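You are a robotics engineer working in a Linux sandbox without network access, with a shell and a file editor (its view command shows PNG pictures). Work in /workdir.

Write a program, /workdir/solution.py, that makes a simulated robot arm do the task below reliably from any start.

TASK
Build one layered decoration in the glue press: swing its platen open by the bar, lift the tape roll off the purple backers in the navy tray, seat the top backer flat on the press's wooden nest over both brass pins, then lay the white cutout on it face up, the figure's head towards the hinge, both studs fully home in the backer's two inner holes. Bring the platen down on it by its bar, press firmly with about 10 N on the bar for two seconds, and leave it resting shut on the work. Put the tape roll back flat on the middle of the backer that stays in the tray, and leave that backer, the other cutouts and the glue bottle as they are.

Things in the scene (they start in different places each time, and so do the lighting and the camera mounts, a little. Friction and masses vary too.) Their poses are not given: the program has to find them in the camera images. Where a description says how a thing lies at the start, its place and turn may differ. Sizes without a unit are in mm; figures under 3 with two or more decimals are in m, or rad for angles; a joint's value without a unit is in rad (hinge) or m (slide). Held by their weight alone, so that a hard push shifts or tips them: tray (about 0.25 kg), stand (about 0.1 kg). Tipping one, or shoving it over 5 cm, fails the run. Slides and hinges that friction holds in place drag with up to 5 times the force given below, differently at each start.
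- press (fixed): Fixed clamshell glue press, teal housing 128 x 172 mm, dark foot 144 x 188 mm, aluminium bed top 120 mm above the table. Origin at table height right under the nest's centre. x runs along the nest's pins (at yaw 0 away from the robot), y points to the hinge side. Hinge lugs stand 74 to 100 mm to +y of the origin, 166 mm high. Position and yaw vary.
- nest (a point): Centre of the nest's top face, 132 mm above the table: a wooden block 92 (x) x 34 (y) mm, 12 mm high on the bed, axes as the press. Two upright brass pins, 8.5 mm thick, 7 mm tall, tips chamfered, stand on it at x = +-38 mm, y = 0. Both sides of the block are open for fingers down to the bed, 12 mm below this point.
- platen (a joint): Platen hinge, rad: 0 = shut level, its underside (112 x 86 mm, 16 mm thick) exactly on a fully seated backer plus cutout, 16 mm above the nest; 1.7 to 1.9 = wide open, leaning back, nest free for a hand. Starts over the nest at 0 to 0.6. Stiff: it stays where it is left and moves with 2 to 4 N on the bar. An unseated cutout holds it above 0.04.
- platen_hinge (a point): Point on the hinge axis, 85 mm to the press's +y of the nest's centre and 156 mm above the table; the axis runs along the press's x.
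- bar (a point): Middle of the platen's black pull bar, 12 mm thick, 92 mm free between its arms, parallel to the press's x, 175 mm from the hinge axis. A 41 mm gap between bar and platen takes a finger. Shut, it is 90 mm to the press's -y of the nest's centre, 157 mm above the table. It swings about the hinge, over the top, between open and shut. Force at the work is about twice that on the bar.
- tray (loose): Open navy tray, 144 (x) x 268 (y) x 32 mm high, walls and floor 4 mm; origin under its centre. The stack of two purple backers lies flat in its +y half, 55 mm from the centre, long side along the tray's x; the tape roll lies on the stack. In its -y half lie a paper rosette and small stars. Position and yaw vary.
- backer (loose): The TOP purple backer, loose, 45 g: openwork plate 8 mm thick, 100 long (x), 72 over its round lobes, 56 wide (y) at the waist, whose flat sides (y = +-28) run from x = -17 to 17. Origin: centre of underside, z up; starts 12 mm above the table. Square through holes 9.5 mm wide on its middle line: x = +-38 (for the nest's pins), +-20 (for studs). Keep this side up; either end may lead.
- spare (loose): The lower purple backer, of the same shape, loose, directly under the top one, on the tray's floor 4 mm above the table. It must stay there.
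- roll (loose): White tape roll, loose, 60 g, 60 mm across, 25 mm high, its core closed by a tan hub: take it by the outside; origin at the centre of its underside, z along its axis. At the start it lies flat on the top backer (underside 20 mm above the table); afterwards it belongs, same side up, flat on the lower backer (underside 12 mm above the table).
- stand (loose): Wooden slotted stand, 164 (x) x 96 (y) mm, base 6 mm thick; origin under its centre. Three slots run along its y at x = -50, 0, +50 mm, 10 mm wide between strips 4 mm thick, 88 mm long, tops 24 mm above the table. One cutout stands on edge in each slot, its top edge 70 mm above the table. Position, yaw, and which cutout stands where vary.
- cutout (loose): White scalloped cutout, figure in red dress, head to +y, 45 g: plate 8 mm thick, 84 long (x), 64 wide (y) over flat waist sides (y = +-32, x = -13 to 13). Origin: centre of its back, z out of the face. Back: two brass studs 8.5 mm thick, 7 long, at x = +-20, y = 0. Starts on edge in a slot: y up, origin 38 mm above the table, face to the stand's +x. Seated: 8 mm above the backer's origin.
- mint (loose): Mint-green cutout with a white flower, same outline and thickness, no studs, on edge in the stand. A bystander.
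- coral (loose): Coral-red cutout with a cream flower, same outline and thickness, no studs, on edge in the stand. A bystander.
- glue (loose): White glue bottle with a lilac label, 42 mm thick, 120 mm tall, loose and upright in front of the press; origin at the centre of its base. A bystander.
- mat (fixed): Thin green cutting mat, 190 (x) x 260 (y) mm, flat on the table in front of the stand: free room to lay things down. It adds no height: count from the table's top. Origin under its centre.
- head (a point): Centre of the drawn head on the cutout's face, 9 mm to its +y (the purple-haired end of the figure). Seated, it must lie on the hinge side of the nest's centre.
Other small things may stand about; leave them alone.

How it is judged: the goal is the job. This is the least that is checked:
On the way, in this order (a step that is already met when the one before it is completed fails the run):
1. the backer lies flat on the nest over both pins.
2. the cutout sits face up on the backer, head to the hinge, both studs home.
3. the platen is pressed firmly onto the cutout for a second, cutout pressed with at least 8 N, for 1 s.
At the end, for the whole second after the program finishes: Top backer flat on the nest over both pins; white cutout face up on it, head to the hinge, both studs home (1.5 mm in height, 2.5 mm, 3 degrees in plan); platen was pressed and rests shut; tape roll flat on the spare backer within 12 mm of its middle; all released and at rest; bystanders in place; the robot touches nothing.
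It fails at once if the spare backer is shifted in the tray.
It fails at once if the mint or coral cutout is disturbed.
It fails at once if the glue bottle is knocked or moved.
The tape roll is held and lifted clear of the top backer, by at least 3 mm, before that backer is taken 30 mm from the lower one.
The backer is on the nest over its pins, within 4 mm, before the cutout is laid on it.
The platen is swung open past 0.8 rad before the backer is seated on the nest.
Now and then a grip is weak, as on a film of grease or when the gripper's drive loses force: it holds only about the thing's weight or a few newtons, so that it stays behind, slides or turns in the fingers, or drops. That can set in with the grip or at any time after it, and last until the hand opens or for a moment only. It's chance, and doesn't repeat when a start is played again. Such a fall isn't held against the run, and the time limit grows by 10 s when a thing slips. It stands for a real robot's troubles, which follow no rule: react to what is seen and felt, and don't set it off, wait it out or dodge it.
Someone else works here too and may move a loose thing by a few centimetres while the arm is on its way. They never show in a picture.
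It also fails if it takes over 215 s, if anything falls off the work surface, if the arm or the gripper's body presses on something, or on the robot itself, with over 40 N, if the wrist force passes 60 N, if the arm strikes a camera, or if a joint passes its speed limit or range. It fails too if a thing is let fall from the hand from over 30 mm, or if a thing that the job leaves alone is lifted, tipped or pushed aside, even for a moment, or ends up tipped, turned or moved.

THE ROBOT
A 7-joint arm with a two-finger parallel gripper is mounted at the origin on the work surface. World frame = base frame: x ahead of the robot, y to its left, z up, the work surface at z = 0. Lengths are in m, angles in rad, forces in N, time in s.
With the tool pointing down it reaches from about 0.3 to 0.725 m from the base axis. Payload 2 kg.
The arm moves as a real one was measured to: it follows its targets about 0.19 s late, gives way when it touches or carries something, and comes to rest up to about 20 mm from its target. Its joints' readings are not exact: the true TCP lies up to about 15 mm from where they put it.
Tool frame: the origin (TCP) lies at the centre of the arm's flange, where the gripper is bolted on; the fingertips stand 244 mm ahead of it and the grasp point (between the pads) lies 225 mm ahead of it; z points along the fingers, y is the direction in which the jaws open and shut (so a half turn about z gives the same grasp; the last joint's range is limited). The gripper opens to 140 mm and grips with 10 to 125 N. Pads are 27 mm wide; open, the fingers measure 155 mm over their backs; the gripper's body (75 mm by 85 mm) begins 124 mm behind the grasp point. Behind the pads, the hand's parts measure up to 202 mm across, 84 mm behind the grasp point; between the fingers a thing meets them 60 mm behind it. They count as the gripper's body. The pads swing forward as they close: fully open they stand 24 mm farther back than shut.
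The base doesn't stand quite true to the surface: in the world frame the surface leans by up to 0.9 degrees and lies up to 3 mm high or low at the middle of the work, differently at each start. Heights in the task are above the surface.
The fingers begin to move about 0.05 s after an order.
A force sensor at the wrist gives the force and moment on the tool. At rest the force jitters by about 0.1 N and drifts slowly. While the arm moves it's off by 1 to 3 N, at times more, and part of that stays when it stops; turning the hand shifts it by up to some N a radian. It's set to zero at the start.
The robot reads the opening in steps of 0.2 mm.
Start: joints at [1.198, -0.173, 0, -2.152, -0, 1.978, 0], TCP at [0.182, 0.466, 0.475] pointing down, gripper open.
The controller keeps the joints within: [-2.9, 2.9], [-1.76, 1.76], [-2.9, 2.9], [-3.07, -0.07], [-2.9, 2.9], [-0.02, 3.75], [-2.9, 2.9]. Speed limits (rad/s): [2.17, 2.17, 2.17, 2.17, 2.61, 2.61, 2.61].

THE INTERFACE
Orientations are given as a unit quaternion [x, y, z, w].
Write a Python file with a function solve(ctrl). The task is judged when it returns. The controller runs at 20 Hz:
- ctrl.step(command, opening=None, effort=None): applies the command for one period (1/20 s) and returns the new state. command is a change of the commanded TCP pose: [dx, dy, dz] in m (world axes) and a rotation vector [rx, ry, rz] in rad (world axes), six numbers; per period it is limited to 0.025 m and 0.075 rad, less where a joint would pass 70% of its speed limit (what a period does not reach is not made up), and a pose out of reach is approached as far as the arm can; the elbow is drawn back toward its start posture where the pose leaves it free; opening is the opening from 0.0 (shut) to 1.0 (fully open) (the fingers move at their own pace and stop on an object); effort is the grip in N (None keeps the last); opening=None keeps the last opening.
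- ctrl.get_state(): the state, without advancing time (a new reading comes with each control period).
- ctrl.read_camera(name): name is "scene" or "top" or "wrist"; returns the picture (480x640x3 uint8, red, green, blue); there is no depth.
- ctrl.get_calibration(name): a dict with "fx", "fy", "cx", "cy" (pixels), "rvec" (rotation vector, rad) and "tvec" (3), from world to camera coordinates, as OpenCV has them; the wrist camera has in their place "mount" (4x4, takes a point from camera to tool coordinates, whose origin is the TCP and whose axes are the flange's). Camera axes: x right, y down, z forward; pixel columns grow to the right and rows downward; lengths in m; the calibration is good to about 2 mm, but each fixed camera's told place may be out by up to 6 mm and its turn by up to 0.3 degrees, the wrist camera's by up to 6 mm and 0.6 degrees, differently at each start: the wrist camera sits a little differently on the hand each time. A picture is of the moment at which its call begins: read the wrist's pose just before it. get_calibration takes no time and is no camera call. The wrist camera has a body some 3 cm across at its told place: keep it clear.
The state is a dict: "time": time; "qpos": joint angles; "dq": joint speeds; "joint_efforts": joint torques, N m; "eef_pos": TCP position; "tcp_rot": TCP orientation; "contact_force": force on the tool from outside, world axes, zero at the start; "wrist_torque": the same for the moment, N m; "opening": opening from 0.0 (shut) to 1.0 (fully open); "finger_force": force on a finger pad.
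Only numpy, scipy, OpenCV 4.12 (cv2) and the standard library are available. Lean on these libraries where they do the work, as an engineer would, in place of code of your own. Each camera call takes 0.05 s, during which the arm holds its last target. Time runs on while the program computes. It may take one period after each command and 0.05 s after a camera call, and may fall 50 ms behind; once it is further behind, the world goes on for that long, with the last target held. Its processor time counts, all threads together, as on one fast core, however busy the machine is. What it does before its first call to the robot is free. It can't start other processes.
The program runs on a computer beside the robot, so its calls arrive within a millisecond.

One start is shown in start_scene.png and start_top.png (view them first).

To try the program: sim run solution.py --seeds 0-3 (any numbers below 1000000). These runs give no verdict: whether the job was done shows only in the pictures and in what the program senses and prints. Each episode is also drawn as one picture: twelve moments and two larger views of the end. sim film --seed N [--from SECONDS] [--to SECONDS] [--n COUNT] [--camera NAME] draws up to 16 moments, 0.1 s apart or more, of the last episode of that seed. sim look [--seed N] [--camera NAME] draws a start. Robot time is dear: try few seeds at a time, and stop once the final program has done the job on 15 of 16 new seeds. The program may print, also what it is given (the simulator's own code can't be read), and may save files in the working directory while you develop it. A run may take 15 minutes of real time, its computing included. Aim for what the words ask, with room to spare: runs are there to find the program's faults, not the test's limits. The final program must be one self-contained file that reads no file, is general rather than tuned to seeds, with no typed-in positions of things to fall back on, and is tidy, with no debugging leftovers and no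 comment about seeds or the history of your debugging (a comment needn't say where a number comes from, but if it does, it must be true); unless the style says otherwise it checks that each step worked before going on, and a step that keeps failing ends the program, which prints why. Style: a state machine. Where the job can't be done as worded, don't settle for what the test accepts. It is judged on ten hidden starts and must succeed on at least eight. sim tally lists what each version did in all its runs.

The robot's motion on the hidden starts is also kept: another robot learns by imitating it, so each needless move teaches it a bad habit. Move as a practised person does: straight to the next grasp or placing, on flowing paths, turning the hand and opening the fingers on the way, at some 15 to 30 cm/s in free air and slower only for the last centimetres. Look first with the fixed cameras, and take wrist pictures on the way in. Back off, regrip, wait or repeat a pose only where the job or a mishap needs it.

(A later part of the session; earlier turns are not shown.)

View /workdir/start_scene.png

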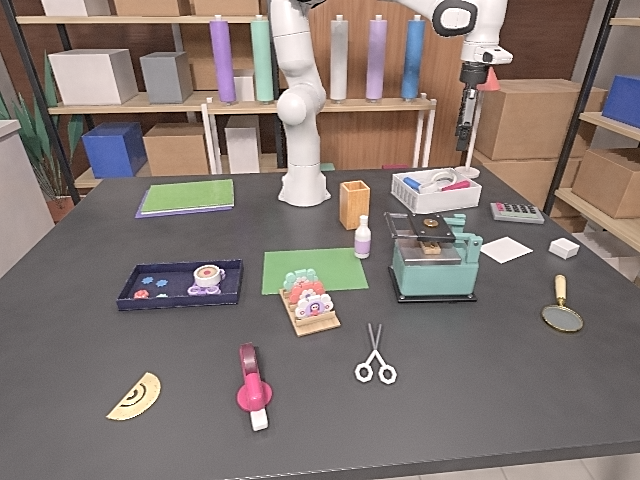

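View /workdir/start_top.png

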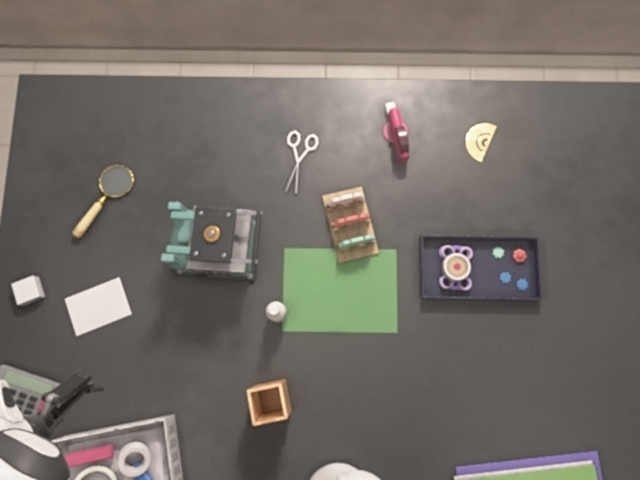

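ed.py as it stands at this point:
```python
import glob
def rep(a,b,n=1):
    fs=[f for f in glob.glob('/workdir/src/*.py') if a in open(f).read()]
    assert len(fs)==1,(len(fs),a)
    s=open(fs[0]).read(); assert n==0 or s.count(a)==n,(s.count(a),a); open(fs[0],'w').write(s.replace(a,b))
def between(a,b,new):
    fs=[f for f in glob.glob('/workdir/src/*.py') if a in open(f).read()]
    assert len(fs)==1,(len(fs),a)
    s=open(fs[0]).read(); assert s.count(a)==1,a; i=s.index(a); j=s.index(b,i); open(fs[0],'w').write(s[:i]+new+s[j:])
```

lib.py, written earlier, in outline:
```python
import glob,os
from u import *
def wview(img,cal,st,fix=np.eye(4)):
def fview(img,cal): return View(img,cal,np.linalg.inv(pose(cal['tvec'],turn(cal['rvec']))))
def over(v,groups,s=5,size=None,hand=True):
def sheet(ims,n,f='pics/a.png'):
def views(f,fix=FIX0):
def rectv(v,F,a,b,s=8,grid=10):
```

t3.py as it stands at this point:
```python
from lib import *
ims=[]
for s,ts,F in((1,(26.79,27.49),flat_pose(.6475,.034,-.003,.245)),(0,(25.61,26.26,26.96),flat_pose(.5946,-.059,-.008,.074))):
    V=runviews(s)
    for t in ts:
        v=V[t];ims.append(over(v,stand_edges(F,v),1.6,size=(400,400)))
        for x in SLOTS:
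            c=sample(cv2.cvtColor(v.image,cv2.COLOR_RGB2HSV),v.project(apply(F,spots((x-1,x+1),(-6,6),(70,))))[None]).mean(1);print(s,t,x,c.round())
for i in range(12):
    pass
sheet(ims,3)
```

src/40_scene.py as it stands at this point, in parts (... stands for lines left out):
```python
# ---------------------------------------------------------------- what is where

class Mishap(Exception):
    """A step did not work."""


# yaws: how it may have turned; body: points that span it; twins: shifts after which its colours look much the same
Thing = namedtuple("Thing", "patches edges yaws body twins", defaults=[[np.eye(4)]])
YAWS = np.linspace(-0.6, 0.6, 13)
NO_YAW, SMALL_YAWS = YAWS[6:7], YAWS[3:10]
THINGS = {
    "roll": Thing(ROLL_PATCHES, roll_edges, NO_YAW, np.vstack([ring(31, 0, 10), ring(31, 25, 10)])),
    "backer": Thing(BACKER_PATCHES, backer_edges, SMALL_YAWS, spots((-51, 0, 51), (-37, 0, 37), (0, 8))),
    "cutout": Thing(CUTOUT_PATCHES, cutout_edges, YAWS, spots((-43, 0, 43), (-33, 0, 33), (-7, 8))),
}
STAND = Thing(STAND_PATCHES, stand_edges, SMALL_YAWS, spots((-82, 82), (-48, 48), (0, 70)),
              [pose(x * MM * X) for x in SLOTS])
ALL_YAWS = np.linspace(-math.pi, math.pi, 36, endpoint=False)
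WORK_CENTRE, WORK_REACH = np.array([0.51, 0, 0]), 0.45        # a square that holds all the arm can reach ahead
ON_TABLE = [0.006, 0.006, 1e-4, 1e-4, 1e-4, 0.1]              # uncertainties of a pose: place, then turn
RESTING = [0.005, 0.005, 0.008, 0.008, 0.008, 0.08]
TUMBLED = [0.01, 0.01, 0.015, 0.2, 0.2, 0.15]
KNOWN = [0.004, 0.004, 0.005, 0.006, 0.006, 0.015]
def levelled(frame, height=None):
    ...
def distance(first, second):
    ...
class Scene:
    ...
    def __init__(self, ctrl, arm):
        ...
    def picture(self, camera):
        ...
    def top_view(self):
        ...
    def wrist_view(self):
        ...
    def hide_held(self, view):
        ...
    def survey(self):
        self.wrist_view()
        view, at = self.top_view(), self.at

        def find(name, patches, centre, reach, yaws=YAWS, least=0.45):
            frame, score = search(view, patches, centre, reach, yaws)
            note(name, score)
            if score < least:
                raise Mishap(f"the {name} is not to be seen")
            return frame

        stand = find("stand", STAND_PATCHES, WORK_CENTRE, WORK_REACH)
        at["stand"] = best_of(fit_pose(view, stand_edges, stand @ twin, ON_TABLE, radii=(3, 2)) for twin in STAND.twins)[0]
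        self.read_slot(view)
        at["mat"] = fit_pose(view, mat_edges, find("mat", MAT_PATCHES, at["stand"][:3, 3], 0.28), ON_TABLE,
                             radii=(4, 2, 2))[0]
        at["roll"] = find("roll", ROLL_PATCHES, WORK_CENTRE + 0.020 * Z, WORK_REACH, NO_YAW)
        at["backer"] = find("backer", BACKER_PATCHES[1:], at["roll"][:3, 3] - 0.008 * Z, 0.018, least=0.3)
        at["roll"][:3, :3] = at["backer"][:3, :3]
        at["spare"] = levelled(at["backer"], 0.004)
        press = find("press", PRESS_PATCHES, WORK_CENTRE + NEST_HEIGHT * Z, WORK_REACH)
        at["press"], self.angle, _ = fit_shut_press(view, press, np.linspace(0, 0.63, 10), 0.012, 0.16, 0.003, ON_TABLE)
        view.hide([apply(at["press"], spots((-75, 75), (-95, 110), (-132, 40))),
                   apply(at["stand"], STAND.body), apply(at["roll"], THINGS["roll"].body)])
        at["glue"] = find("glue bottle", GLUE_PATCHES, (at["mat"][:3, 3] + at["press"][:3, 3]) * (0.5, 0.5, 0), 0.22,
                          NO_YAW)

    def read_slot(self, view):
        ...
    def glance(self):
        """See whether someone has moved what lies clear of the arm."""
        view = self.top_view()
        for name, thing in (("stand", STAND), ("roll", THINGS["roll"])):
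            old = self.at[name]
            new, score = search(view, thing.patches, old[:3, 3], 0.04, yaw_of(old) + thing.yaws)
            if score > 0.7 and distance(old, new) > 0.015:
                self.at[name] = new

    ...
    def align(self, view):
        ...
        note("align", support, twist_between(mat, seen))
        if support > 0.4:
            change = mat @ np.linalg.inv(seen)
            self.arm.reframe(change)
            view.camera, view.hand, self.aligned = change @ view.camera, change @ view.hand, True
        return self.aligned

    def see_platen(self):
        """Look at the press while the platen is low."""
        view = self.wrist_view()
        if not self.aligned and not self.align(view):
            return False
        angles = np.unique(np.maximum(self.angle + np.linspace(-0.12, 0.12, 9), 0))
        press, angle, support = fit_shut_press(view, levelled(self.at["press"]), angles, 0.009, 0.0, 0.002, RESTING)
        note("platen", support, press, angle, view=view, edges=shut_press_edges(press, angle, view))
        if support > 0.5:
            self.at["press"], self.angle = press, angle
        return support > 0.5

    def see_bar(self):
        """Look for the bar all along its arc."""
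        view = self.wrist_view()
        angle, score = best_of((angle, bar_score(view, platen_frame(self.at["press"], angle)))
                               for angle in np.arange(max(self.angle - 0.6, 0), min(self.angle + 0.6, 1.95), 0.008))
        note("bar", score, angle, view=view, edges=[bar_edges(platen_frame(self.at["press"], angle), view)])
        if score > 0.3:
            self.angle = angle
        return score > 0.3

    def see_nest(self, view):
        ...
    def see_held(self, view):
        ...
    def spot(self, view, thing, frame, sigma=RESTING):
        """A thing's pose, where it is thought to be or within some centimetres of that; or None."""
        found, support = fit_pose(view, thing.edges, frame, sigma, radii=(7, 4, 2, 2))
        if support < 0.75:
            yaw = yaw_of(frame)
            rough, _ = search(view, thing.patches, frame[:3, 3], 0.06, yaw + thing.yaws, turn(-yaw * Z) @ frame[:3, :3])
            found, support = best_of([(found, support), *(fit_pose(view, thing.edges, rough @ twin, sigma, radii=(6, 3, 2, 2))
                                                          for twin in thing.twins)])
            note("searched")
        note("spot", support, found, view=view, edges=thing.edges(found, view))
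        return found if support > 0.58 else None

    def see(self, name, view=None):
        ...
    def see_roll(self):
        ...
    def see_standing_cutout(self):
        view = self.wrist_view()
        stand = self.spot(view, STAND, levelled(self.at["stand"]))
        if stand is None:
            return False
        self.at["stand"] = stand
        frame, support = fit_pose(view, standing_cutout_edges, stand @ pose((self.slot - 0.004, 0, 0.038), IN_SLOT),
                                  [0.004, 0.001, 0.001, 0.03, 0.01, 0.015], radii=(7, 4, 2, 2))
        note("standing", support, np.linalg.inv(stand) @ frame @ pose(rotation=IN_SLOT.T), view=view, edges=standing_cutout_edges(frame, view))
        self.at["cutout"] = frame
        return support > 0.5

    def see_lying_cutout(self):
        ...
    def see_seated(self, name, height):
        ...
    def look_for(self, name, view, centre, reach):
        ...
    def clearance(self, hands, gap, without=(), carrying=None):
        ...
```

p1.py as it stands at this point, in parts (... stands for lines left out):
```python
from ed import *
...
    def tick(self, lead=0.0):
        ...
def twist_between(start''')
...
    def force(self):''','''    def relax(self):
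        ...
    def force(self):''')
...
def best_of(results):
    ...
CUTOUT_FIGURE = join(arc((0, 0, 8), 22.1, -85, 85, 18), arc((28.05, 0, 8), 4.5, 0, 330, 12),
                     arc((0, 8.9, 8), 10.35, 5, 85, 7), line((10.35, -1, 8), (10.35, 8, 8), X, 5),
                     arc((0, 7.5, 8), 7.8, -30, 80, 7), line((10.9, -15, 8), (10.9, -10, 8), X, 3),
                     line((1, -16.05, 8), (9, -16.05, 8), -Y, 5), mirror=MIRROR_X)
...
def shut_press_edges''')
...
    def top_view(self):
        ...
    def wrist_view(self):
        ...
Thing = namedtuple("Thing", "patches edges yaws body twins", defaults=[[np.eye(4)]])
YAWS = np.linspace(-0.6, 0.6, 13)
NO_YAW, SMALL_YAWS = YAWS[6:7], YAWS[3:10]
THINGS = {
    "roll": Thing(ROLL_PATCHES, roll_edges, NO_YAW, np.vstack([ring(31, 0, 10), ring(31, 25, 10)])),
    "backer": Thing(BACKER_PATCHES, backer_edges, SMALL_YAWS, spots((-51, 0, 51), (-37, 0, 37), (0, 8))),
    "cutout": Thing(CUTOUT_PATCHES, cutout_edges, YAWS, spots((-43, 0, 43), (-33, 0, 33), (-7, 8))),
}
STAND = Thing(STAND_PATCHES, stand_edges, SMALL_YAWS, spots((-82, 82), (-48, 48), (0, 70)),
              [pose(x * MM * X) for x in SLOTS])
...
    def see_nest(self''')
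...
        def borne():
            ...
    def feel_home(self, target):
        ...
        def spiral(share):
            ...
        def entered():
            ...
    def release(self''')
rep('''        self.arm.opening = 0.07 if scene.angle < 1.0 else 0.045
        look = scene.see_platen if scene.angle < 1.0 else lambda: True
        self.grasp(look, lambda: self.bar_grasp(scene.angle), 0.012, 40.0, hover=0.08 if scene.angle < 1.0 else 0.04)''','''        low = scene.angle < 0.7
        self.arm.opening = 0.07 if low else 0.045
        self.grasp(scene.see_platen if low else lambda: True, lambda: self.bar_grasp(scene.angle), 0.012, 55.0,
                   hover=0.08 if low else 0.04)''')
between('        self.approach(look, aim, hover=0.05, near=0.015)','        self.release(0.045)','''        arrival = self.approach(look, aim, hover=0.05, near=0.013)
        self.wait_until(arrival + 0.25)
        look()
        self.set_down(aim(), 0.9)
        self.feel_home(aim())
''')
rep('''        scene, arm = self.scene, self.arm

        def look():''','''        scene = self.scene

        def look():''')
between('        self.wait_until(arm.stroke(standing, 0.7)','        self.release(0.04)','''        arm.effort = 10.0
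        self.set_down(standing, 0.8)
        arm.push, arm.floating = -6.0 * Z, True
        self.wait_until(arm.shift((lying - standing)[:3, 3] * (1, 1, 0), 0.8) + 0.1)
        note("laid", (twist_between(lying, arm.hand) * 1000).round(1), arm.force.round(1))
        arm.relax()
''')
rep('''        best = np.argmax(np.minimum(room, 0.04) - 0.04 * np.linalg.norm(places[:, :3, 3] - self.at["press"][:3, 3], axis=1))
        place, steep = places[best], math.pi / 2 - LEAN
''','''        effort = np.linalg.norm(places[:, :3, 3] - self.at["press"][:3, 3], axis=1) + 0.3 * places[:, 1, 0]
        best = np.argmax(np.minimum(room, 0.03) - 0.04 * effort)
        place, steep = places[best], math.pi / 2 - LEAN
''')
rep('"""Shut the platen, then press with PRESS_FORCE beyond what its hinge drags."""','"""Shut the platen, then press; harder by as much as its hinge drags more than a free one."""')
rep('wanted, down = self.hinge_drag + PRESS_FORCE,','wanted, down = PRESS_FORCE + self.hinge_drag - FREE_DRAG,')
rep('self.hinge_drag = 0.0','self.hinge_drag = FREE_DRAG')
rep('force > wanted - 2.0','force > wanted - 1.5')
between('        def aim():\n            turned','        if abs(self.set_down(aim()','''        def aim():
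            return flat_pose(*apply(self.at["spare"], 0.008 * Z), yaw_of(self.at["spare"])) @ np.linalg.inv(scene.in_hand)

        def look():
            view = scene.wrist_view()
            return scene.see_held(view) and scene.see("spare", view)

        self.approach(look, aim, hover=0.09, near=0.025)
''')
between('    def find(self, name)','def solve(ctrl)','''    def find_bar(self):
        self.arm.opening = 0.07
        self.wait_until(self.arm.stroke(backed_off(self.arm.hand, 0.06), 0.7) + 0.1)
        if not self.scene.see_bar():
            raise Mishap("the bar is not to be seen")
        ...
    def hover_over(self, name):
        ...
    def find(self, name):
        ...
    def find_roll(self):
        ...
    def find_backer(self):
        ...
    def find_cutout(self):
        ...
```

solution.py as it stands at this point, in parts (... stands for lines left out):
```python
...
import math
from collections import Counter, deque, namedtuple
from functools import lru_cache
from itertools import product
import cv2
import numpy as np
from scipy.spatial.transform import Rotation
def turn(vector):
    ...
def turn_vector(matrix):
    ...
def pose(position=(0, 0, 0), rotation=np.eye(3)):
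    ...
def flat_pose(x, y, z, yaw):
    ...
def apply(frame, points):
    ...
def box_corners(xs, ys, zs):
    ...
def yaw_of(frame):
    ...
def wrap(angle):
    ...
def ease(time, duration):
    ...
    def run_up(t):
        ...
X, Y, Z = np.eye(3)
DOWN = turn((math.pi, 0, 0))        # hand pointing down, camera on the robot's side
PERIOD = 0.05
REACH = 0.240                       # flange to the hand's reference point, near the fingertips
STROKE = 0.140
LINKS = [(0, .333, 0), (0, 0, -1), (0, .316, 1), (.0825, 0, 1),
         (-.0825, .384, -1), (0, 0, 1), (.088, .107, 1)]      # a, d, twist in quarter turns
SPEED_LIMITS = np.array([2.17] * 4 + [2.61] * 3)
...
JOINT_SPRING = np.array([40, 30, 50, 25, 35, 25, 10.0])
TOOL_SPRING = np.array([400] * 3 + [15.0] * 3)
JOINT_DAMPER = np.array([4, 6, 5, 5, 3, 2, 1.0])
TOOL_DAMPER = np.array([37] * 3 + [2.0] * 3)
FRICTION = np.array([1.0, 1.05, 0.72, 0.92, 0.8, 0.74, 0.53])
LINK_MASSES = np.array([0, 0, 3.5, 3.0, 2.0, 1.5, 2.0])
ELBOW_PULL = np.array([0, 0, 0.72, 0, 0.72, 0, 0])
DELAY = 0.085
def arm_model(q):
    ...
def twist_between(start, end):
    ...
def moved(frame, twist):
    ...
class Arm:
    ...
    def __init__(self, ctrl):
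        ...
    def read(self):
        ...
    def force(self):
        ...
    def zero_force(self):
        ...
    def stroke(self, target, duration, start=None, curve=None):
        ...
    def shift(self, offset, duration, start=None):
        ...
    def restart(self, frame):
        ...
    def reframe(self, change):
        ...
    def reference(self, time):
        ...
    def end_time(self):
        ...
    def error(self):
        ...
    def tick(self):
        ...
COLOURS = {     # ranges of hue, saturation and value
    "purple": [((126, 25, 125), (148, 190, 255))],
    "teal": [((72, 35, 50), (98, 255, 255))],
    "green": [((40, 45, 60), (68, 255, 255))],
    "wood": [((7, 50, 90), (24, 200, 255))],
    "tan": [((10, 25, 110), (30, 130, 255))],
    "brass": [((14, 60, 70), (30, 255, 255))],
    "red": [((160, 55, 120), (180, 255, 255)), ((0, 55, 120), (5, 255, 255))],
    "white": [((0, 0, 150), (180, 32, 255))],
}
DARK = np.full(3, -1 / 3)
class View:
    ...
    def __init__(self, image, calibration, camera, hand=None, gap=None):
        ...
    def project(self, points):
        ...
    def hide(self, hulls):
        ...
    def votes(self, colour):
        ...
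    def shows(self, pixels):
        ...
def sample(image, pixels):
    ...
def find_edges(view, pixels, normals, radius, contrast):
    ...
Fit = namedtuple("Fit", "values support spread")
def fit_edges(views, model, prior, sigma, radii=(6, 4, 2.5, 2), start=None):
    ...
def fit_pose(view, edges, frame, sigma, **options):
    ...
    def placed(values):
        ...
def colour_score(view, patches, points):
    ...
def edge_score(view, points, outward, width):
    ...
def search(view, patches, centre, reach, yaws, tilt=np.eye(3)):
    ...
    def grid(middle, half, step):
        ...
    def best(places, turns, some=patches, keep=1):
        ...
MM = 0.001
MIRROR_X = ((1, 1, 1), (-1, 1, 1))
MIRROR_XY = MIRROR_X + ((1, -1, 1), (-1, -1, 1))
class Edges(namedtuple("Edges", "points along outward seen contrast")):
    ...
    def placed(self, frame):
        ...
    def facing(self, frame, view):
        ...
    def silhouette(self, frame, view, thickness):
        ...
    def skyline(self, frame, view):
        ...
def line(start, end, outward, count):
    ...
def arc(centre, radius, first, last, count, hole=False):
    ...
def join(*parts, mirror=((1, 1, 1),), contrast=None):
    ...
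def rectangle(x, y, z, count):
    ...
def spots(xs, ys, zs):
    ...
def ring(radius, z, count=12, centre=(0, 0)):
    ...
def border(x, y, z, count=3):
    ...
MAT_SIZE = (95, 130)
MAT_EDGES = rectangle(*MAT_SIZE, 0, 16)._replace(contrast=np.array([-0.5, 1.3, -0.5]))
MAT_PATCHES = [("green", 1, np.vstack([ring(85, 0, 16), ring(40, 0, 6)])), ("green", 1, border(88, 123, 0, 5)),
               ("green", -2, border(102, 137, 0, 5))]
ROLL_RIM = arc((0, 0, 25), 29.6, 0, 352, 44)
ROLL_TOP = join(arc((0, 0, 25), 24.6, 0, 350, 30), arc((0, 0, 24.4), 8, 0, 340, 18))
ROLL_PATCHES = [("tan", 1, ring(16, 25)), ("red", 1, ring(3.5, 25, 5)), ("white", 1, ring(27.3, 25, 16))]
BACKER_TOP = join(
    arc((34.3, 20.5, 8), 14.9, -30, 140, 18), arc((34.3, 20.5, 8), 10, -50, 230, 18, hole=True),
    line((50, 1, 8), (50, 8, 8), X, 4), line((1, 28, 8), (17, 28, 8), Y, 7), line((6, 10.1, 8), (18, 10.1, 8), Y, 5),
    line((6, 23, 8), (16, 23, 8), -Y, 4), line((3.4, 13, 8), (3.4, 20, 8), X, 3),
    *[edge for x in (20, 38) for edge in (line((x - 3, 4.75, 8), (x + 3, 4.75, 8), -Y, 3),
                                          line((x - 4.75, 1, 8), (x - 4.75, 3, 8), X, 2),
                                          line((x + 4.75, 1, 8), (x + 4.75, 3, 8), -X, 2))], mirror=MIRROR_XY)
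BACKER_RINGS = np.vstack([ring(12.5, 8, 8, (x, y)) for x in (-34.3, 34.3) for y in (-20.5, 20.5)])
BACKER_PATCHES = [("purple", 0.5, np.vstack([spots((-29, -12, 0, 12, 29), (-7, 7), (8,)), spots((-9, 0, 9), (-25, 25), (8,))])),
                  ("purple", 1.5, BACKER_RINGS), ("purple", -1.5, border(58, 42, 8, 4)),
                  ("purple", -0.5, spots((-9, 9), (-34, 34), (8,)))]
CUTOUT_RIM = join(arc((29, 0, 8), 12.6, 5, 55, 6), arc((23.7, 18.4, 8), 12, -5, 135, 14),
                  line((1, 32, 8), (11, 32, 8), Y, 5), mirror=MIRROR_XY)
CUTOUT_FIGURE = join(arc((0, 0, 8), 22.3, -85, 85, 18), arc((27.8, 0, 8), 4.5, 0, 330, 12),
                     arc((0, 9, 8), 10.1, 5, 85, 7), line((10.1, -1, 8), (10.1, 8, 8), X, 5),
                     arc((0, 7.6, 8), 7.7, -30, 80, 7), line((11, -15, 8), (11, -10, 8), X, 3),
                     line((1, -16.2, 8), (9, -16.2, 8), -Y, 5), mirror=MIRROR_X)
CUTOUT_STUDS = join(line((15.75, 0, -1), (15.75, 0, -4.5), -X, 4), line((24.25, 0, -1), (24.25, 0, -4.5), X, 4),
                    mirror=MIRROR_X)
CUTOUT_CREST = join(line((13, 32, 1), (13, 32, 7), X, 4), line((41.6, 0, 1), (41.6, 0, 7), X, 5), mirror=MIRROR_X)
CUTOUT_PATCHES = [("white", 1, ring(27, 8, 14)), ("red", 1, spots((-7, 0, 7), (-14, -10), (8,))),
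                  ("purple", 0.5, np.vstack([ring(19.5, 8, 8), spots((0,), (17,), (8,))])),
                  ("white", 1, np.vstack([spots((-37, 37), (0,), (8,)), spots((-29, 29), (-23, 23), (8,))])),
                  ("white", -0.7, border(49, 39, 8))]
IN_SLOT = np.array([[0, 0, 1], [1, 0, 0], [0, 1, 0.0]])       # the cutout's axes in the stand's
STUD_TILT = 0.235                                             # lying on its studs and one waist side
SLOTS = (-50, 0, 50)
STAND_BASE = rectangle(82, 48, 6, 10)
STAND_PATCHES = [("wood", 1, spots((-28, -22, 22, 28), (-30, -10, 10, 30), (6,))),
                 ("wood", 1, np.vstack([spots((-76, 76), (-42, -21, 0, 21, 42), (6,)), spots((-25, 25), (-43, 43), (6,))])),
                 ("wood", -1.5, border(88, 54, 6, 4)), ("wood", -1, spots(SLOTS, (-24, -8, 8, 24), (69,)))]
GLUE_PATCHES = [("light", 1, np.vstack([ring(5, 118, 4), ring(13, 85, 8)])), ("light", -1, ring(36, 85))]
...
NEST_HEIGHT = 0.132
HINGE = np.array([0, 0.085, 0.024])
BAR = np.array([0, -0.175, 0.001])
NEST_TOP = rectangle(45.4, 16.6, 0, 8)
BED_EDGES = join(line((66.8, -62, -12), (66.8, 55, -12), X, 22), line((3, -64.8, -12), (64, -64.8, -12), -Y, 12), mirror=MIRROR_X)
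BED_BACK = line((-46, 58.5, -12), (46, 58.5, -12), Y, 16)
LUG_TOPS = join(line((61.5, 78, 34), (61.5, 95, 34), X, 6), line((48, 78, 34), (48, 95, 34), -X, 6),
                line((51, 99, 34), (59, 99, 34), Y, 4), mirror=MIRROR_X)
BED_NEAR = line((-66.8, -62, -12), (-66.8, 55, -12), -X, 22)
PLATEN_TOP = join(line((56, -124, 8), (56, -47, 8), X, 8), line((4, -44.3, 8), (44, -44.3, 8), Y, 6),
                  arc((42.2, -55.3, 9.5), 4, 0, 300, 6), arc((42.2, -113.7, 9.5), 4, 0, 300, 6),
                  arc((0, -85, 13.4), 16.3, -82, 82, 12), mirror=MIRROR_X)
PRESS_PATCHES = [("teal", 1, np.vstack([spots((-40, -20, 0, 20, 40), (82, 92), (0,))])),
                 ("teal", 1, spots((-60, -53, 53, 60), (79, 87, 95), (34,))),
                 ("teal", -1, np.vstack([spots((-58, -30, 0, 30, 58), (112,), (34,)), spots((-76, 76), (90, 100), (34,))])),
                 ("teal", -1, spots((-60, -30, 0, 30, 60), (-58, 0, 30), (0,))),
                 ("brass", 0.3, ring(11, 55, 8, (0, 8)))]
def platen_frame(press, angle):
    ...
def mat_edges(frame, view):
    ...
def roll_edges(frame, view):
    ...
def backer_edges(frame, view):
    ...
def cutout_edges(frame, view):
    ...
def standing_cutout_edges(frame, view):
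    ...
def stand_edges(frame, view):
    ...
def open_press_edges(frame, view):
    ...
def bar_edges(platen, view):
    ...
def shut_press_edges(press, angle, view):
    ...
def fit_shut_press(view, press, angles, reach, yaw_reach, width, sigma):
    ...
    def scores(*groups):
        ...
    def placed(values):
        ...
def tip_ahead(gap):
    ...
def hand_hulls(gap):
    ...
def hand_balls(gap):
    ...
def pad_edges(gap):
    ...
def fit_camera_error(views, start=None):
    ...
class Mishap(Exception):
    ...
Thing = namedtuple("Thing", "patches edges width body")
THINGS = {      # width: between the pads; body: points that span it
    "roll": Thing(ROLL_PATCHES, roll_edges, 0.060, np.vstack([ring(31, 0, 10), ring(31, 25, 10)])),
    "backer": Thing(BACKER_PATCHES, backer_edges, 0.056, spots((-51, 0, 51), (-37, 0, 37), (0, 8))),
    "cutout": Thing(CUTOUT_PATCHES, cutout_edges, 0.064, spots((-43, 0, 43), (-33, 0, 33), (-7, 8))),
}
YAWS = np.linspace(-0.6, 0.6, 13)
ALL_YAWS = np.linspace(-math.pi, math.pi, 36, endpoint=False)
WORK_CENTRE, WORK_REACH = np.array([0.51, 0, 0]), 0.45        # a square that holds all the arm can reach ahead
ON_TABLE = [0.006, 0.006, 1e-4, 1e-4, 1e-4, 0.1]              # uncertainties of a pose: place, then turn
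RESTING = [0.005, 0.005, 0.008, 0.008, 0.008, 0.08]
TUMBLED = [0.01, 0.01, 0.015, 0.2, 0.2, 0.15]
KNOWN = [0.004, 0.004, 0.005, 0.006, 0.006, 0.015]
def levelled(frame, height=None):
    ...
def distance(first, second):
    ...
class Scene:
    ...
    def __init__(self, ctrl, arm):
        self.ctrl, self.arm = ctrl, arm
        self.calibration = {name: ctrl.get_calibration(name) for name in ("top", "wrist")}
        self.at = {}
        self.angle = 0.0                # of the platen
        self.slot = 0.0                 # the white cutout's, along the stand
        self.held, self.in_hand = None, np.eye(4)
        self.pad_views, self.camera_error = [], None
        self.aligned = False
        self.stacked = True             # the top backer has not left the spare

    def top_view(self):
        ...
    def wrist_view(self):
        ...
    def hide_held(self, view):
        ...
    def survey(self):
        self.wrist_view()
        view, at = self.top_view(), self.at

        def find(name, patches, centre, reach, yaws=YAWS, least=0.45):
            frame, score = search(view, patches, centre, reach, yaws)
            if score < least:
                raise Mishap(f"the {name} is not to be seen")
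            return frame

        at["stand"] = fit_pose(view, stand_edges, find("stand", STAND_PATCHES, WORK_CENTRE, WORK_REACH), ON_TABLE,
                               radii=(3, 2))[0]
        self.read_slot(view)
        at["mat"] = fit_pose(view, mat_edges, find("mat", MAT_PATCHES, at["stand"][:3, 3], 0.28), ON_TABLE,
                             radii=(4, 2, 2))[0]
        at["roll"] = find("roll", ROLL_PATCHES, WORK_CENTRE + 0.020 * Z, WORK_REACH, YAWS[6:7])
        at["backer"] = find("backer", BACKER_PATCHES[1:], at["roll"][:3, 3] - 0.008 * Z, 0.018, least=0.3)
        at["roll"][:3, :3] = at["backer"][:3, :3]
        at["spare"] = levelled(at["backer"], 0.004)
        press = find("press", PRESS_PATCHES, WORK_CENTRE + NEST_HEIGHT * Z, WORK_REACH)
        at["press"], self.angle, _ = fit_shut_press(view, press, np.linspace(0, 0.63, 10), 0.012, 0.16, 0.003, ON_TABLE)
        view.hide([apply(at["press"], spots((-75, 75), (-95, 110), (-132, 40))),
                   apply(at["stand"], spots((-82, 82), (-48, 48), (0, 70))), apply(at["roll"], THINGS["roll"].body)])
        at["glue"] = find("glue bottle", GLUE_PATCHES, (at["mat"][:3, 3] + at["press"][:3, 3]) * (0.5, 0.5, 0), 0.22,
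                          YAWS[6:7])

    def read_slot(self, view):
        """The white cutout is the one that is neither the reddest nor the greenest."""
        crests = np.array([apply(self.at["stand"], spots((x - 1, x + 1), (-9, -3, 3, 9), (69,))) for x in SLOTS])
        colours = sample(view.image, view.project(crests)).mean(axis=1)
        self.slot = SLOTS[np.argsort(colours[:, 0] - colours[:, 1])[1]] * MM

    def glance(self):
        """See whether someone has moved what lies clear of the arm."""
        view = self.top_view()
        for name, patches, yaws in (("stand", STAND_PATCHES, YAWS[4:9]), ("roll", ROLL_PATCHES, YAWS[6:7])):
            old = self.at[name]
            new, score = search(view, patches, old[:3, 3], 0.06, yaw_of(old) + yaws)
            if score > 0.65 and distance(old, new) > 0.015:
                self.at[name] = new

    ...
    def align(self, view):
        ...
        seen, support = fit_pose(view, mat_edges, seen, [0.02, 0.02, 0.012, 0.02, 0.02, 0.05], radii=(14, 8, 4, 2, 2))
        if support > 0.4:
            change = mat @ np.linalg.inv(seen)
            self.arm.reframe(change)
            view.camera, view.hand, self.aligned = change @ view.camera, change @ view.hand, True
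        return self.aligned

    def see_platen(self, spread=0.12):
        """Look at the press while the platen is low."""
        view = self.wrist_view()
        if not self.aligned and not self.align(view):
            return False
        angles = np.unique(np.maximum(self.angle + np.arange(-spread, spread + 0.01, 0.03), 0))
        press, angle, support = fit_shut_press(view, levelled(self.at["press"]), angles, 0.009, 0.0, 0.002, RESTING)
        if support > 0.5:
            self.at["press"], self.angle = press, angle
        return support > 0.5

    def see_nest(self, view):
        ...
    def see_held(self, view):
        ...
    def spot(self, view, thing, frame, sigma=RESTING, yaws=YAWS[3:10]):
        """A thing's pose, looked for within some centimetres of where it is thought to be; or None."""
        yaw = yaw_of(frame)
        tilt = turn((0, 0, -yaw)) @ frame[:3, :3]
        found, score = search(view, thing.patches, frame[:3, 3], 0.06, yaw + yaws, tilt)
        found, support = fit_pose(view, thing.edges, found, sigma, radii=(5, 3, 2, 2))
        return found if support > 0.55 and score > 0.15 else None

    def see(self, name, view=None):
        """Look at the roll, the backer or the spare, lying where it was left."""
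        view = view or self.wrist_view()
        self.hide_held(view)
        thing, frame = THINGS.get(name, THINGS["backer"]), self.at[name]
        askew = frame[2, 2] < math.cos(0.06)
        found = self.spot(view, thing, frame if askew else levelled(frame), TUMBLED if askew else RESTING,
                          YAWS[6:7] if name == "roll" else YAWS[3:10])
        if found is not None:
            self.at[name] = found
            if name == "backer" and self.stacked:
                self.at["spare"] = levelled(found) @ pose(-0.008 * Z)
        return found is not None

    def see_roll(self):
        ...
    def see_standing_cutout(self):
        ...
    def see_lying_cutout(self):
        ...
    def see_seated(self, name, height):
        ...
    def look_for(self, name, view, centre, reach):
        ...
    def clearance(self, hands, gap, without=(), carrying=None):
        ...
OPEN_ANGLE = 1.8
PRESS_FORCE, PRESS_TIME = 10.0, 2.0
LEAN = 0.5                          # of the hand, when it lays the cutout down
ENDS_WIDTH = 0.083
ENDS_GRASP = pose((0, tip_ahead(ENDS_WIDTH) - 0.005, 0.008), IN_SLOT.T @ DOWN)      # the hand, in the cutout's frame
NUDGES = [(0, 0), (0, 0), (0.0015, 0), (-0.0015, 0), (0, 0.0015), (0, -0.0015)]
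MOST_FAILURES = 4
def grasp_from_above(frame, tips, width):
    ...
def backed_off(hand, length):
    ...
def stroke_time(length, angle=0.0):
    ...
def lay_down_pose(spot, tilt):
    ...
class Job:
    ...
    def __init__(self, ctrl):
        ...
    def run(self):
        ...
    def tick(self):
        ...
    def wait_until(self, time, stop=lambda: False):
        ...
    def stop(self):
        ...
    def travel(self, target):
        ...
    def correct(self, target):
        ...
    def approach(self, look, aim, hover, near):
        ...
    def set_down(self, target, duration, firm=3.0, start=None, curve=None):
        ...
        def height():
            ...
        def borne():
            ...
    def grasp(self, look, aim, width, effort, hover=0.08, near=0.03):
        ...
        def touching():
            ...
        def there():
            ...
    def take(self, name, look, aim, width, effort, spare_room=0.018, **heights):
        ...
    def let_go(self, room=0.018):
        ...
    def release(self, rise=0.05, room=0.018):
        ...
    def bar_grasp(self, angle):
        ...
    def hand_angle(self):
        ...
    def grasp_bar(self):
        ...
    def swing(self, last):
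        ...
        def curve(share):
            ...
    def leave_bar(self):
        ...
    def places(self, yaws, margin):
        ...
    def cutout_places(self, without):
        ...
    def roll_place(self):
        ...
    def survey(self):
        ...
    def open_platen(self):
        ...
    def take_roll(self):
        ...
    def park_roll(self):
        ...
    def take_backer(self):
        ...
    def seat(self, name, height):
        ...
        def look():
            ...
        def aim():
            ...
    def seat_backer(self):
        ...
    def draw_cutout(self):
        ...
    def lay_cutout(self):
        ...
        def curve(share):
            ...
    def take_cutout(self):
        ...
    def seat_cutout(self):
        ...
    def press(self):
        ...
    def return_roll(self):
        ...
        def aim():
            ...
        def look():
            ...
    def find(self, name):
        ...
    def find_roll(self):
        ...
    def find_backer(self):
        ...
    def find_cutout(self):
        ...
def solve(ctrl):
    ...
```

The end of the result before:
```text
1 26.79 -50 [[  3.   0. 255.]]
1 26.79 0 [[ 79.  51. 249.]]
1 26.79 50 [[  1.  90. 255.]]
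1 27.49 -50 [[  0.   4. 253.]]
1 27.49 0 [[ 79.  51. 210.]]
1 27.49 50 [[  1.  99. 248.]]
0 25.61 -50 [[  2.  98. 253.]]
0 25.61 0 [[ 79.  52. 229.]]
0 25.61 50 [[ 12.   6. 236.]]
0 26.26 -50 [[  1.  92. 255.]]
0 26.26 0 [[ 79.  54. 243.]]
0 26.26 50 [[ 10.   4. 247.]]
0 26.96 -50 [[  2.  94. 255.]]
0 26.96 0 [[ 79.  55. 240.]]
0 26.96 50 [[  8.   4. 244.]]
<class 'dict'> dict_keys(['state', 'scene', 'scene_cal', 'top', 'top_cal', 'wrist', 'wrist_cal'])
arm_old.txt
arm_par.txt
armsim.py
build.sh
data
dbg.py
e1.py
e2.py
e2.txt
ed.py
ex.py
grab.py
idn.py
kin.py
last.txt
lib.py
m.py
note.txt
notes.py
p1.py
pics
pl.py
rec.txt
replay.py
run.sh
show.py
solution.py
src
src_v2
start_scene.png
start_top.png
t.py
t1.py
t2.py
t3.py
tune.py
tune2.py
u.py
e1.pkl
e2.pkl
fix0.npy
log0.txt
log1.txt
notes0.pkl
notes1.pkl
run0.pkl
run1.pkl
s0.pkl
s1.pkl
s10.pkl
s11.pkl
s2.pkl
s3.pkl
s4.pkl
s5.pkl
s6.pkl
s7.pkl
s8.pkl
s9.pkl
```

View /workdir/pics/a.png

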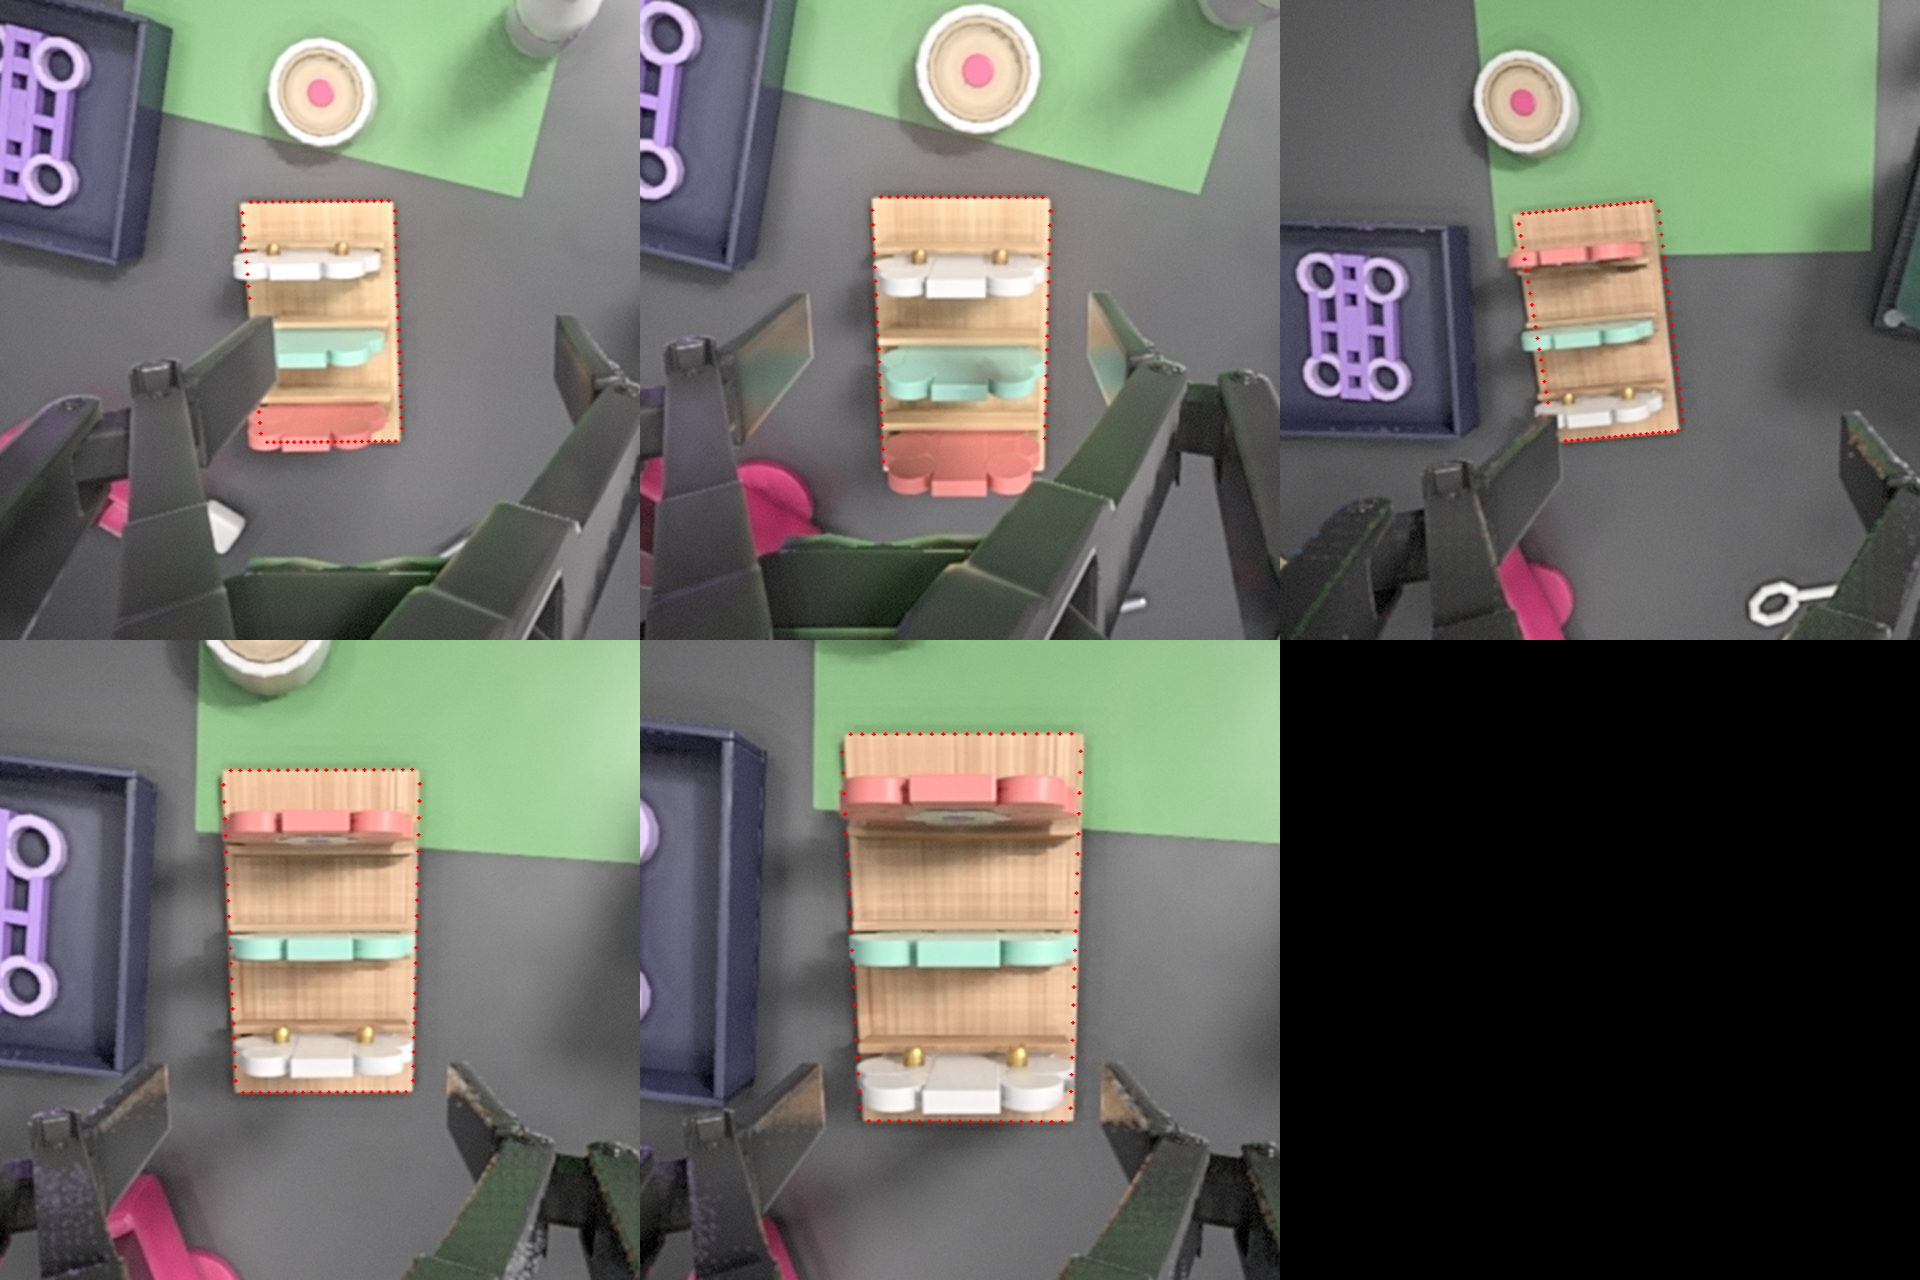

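```bash
cd /workdir && cat > p2.py <<'E'
from ed import *
rep('''# yaws: how it may have turned; body: points that span it; twins: shifts after which its colours look much the same
Thing = namedtuple("Thing", "patches edges yaws body twins", defaults=[[np.eye(4)]])''','''Thing = namedtuple("Thing", "patches edges yaws body")       # yaws: how it may have turned; body: points that span it''')
rep('''STAND = Thing(STAND_PATCHES, stand_edges, SMALL_YAWS, spots((-82, 82), (-48, 48), (0, 70)),
              [pose(x * MM * X) for x in SLOTS])''','''STAND = Thing(STAND_PATCHES, stand_edges, SMALL_YAWS, spots((-82, 82), (-48, 48), (0, 70)))''')
rep('''best_of(fit_pose(view, stand_edges, stand @ twin, ON_TABLE, radii=(3, 2)) for twin in STAND.twins)[0]''','''best_of(fit_pose(view, stand_edges, stand @ pose(shift * MM * X), ON_TABLE, radii=(3, 2))
                              for shift in SLOTS)[0]''')
between('    def read_slot','    def glance','''    def read_slots(self, view):
        """Tell the cutouts apart by their top edges, from the greenest to the reddest."""
        crests = np.array([spots((x - 1, x + 1), (-27, -21, -9, 0, 9, 21, 27), (68,)) for x in SLOTS])
        colours = sample(view.image, view.project(apply(self.at["stand"], crests))).mean(axis=1)
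        mint, white, coral = np.argsort(colours[:, 0] - colours[:, 1])
        self.slot = SLOTS[white] * MM
        self.stand = STAND._replace(patches=[STAND_PATCHES[0], ("teal", 1, crests[mint]), ("white", 1, crests[white]),
                                             ("red", 1, crests[coral]), STAND_PATCHES[2]])
        note("slot", colours[:, 0] - colours[:, 1])

''')
rep('self.read_slot(view)','self.read_slots(view)')
rep('''        self.held, self.in_hand = None''','''        self.stand = STAND
        self.held, self.in_hand = None''')
rep('(("stand", STAND), ','(("stand", self.stand), ')
rep('self.spot(view, STAND,','self.spot(view, self.stand,')
between('        found, support = fit_pose(view, thing.edges, frame, sigma, radii=(7','    def see(self','''        points = np.vstack([patch[2] for patch in thing.patches])

        def fit(guess):
            found, support = fit_pose(view, thing.edges, guess, sigma, radii=(7, 4, 2, 2))
            colours = colour_score(view, thing.patches, apply(found, points)[None])[0]
            note("fit", support, colours)
            return found, min(support, 0.4 + colours)

        found, merit = fit(frame)
        if merit < 0.75:
            yaw = yaw_of(frame)
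            rough, _ = search(view, thing.patches, frame[:3, 3], 0.06, yaw + thing.yaws, turn(-yaw * Z) @ frame[:3, :3])
            found, merit = best_of([(found, merit), fit(rough)])
        note("spot", merit, found, view=view, edges=thing.edges(found, view))
        return found if merit > 0.58 else None

''')
rep('''    def see_platen(self):
        """Look at the press while the platen is low."""''','''    def see_platen(self, spread=0.12):
        """Look at the press while the platen is low."""''')
rep('np.linspace(-0.12, 0.12, 9)','np.arange(-spread, spread + 0.01, 0.03)')
rep('''        if not self.scene.see_bar():
''','''        if not (self.scene.angle < 0.9 and self.scene.see_platen(0.45) or self.scene.see_bar()):
''')
rep('''        if score > 0.3:
            self.angle = angle
        return score > 0.3''','''        if score > 0.45:
            self.angle = angle
        return score > 0.45''')
E
python3 p2.py; cat > t3.py <<'E'
from lib import *
import time
class C:
    def __init__(s,d): s.d=d
    def get_calibration(s,n): return s.d[n+'_cal']
for i in range(12):
    d=load(i);sc=Scene(C(d),None);sc.wrist_view=lambda:0;sc.picture=lambda n:d[n]
    n0=len(LINES);CLOCK[0]=type('a',(),{'get_state':lambda s:{'time':0}})();t0=time.time();sc.survey();T=time.time()-t0;a=sc.at['stand'];v=sc.top_view()
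    f,s=search(v,sc.stand.patches,a[:3,3],.06,yaw_of(a)+SMALL_YAWS);CLOCK[0]=None
    note(str(i),a,sc.slot,f,s,T,LINES[n0+1])
    if i<2:
      V=runviews(i)
      for t in V:
        if 25<t<28.5 and t!=27.84:
          for dd in ((0,0),(.03,0),(-.04,0.02),(0,-.04)):
            CLOCK[0]=type('a',(),{'get_state':lambda s:{'time':0}})();n0=len(LINES);sc.spot(V[t],sc.stand,pose((*dd,-.004))@a);print('   ',t,[l[7:] for l in LINES[n0:]]);CLOCK[0]=None
E
python3 t3.py
```

```text
  0.00 0 [594.9 -61.8 -0.0 | 0.000 0.000 0.070] 0.050 [593.4 -61.8 -0.0 | 0.000 0.000 0.110] 0.369 0.261   0.00 slot [ 74.    -16.929   9.786]
    25.61 ['fit 0.875 0.920', 'spot 0.875 [594.9 -62.3 -6.1 | -0.001 0.000 0.072]']
    25.61 ['fit 0.532 -0.380', 'fit 0.863 0.920', 'spot 0.863 [594.9 -62.3 -6.0 | -0.001 0.000 0.072]']
    25.61 ['fit 0.153 -0.345', 'fit 0.863 0.919', 'spot 0.863 [594.8 -62.1 -5.6 | -0.001 0.000 0.072]']
    25.61 ['fit 0.324 -0.054', 'fit 0.875 0.920', 'spot 0.875 [594.9 -62.3 -6.1 | -0.001 0.000 0.072]']
    26.26 ['fit 0.918 1.000', 'spot 0.918 [594.7 -59.4 -8.2 | -0.001 0.000 0.074]']
    26.26 ['fit 0.576 -0.407', 'fit 0.918 1.000', 'spot 0.918 [594.7 -59.4 -8.2 | -0.001 0.000 0.074]']
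    26.26 ['fit 0.224 -0.387', 'fit 0.918 1.000', 'spot 0.918 [594.7 -59.4 -8.2 | -0.001 0.000 0.074]']
    26.26 ['fit 0.305 0.060', 'fit 0.918 1.000', 'spot 0.918 [594.7 -59.4 -8.2 | -0.001 0.000 0.074]']
    26.96 ['fit 0.894 0.989', 'spot 0.894 [594.5 -57.8 -8.2 | -0.001 -0.000 0.076]']
    26.96 ['fit 0.235 -0.395', 'fit 0.894 0.988', 'spot 0.894 [594.5 -57.8 -8.2 | -0.001 -0.000 0.076]']
    26.96 ['fit 0.254 -0.358', 'fit 0.894 0.989', 'spot 0.894 [594.5 -57.8 -8.2 | -0.001 -0.000 0.076]']
    26.96 ['fit 0.247 0.013', 'fit 0.894 0.989', 'spot 0.894 [594.5 -57.8 -8.2 | -0.001 -0.001 0.076]']
  0.00 1 [647.4 33.7 -0.0 | 0.000 0.000 0.241] -0.050 [645.9 33.7 -0.0 | 0.000 0.000 0.201] 0.175 0.313   0.00 slot [  5.786 -19.929  73.071]
    25.54 ['fit 0.881 0.085', 'fit 0.140 0.295', 'spot 0.485 [647.8 32.5 0.7 | -0.000 -0.001 0.238]']
    25.54 ['fit 0.588 -0.118', 'fit 0.140 0.295', 'spot 0.282 [677.7 34.4 -5.9 | -0.000 -0.000 0.237]']
    25.54 ['fit 0.214 0.088', 'fit 0.140 0.291', 'spot 0.214 [612.4 53.8 -5.9 | 0.000 0.000 0.243]']
    25.54 ['fit 0.167 -0.035', 'fit 0.178 0.291', 'spot 0.178 [644.7 54.2 -5.4 | 0.000 0.000 0.579]']
    26.79 ['fit 0.711 0.585', 'fit 0.697 0.598', 'spot 0.711 [647.5 34.0 7.0 | -0.000 -0.002 0.244]']
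    26.79 ['fit 0.434 -0.296', 'fit 0.697 0.598', 'spot 0.697 [647.5 33.9 6.7 | -0.001 -0.001 0.245]']
    26.79 ['fit 0.200 -0.250', 'fit 0.711 0.585', 'spot 0.711 [647.5 34.0 7.0 | -0.001 -0.001 0.245]']
    26.79 ['fit 0.211 0.082', 'fit 0.711 0.572', 'spot 0.711 [647.5 34.0 7.3 | -0.000 -0.002 0.244]']
    27.49 ['fit 0.921 0.428', 'spot 0.828 [648.2 34.0 -3.4 | -0.000 -0.001 0.245]']
    27.49 ['fit 0.764 -0.349', 'fit 0.921 0.428', 'spot 0.828 [648.1 34.0 -3.4 | -0.000 -0.001 0.245]']
    27.49 ['fit 0.300 -0.061', 'fit 0.921 0.428', 'spot 0.828 [648.1 34.0 -3.4 | -0.000 -0.001 0.245]']
    27.49 ['fit 0.200 -0.004', 'fit 0.921 0.428', 'spot 0.828 [648.1 34.0 -3.4 | -0.000 -0.001 0.245]']
    28.19 ['fit 0.883 0.430', 'spot 0.830 [648.0 34.3 -3.7 | 0.000 -0.000 0.245]']
    28.19 ['fit 0.731 -0.148', 'fit 0.900 0.430', 'spot 0.830 [648.0 34.4 -3.7 | 0.000 -0.000 0.245]']
    28.19 ['fit 0.310 -0.363', 'fit 0.900 0.430', 'spot 0.830 [648.0 34.4 -3.7 | -0.000 -0.000 0.246]']
    28.19 ['fit 0.158 -0.032', 'fit 0.900 0.430', 'spot 0.830 [648.0 34.3 -3.8 | 0.000 -0.000 0.246]']
  0.00 2 [580.7 -38.8 0.0 | 0.000 0.000 0.137] -0.050 [628.7 -32.8 0.0 | 0.000 0.000 0.137] 0.183 0.228   0.00 slot [ 12.429 -11.071  67.429]
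  0.00 3 [631.4 54.7 0.0 | -0.000 0.000 -0.092] -0.050 [628.4 56.2 0.0 | 0.000 0.000 -0.092] 0.266 0.227   0.00 slot [ 11.143  67.214 -11.643]
  0.00 4 [620.7 79.8 -0.0 | -0.000 0.000 -0.189] 0.050 [619.2 78.3 -0.0 | 0.000 0.000 -0.189] 0.470 0.228   0.00 slot [ 73.071 -23.071  10.714]
  0.00 5 [639.8 -21.6 -0.0 | 0.000 0.000 -0.222] 0.000 [638.3 -21.6 -0.0 | 0.000 0.000 -0.222] 0.374 0.227   0.00 slot [-25.643   8.143  73.786]
  0.00 6 [584.6 25.3 0.0 | 0.000 0.000 -0.001] 0.050 [584.6 25.3 0.0 | 0.000 0.000 -0.001] 0.159 0.233   0.00 slot [-19.143  71.429  16.786]
  0.00 7 [618.8 -13.3 -0.0 | -0.000 0.000 -0.229] 0.000 [617.3 -11.8 -0.0 | 0.000 0.000 -0.229] 0.329 0.229   0.00 slot [-21.      8.071  67.643]
  0.00 8 [580.6 -43.7 -0.0 | 0.000 0.000 -0.110] 0.050 [580.6 -43.7 -0.0 | 0.000 0.000 -0.110] 0.306 0.227   0.00 slot [ 72.071 -20.643   7.286]
  0.00 9 [658.0 18.1 -0.0 | 0.000 0.000 0.241] -0.050 [656.5 19.6 -0.0 | 0.000 0.000 0.241] 0.245 0.225   0.00 slot [ 11.643  78.714 -16.5  ]
  0.00 10 [651.1 -31.6 -0.0 | 0.000 0.000 0.231] -0.050 [649.6 -31.6 -0.0 | 0.000 0.000 0.231] 0.360 0.231   0.00 slot [  6.071 -18.429  77.143]
  0.00 11 [652.8 14.6 -0.0 | -0.000 0.000 -0.006] 0.050 [651.3 16.1 -0.0 | 0.000 0.000 -0.006] 0.240 0.228   0.00 slot [-17.857  75.214   8.714]
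```

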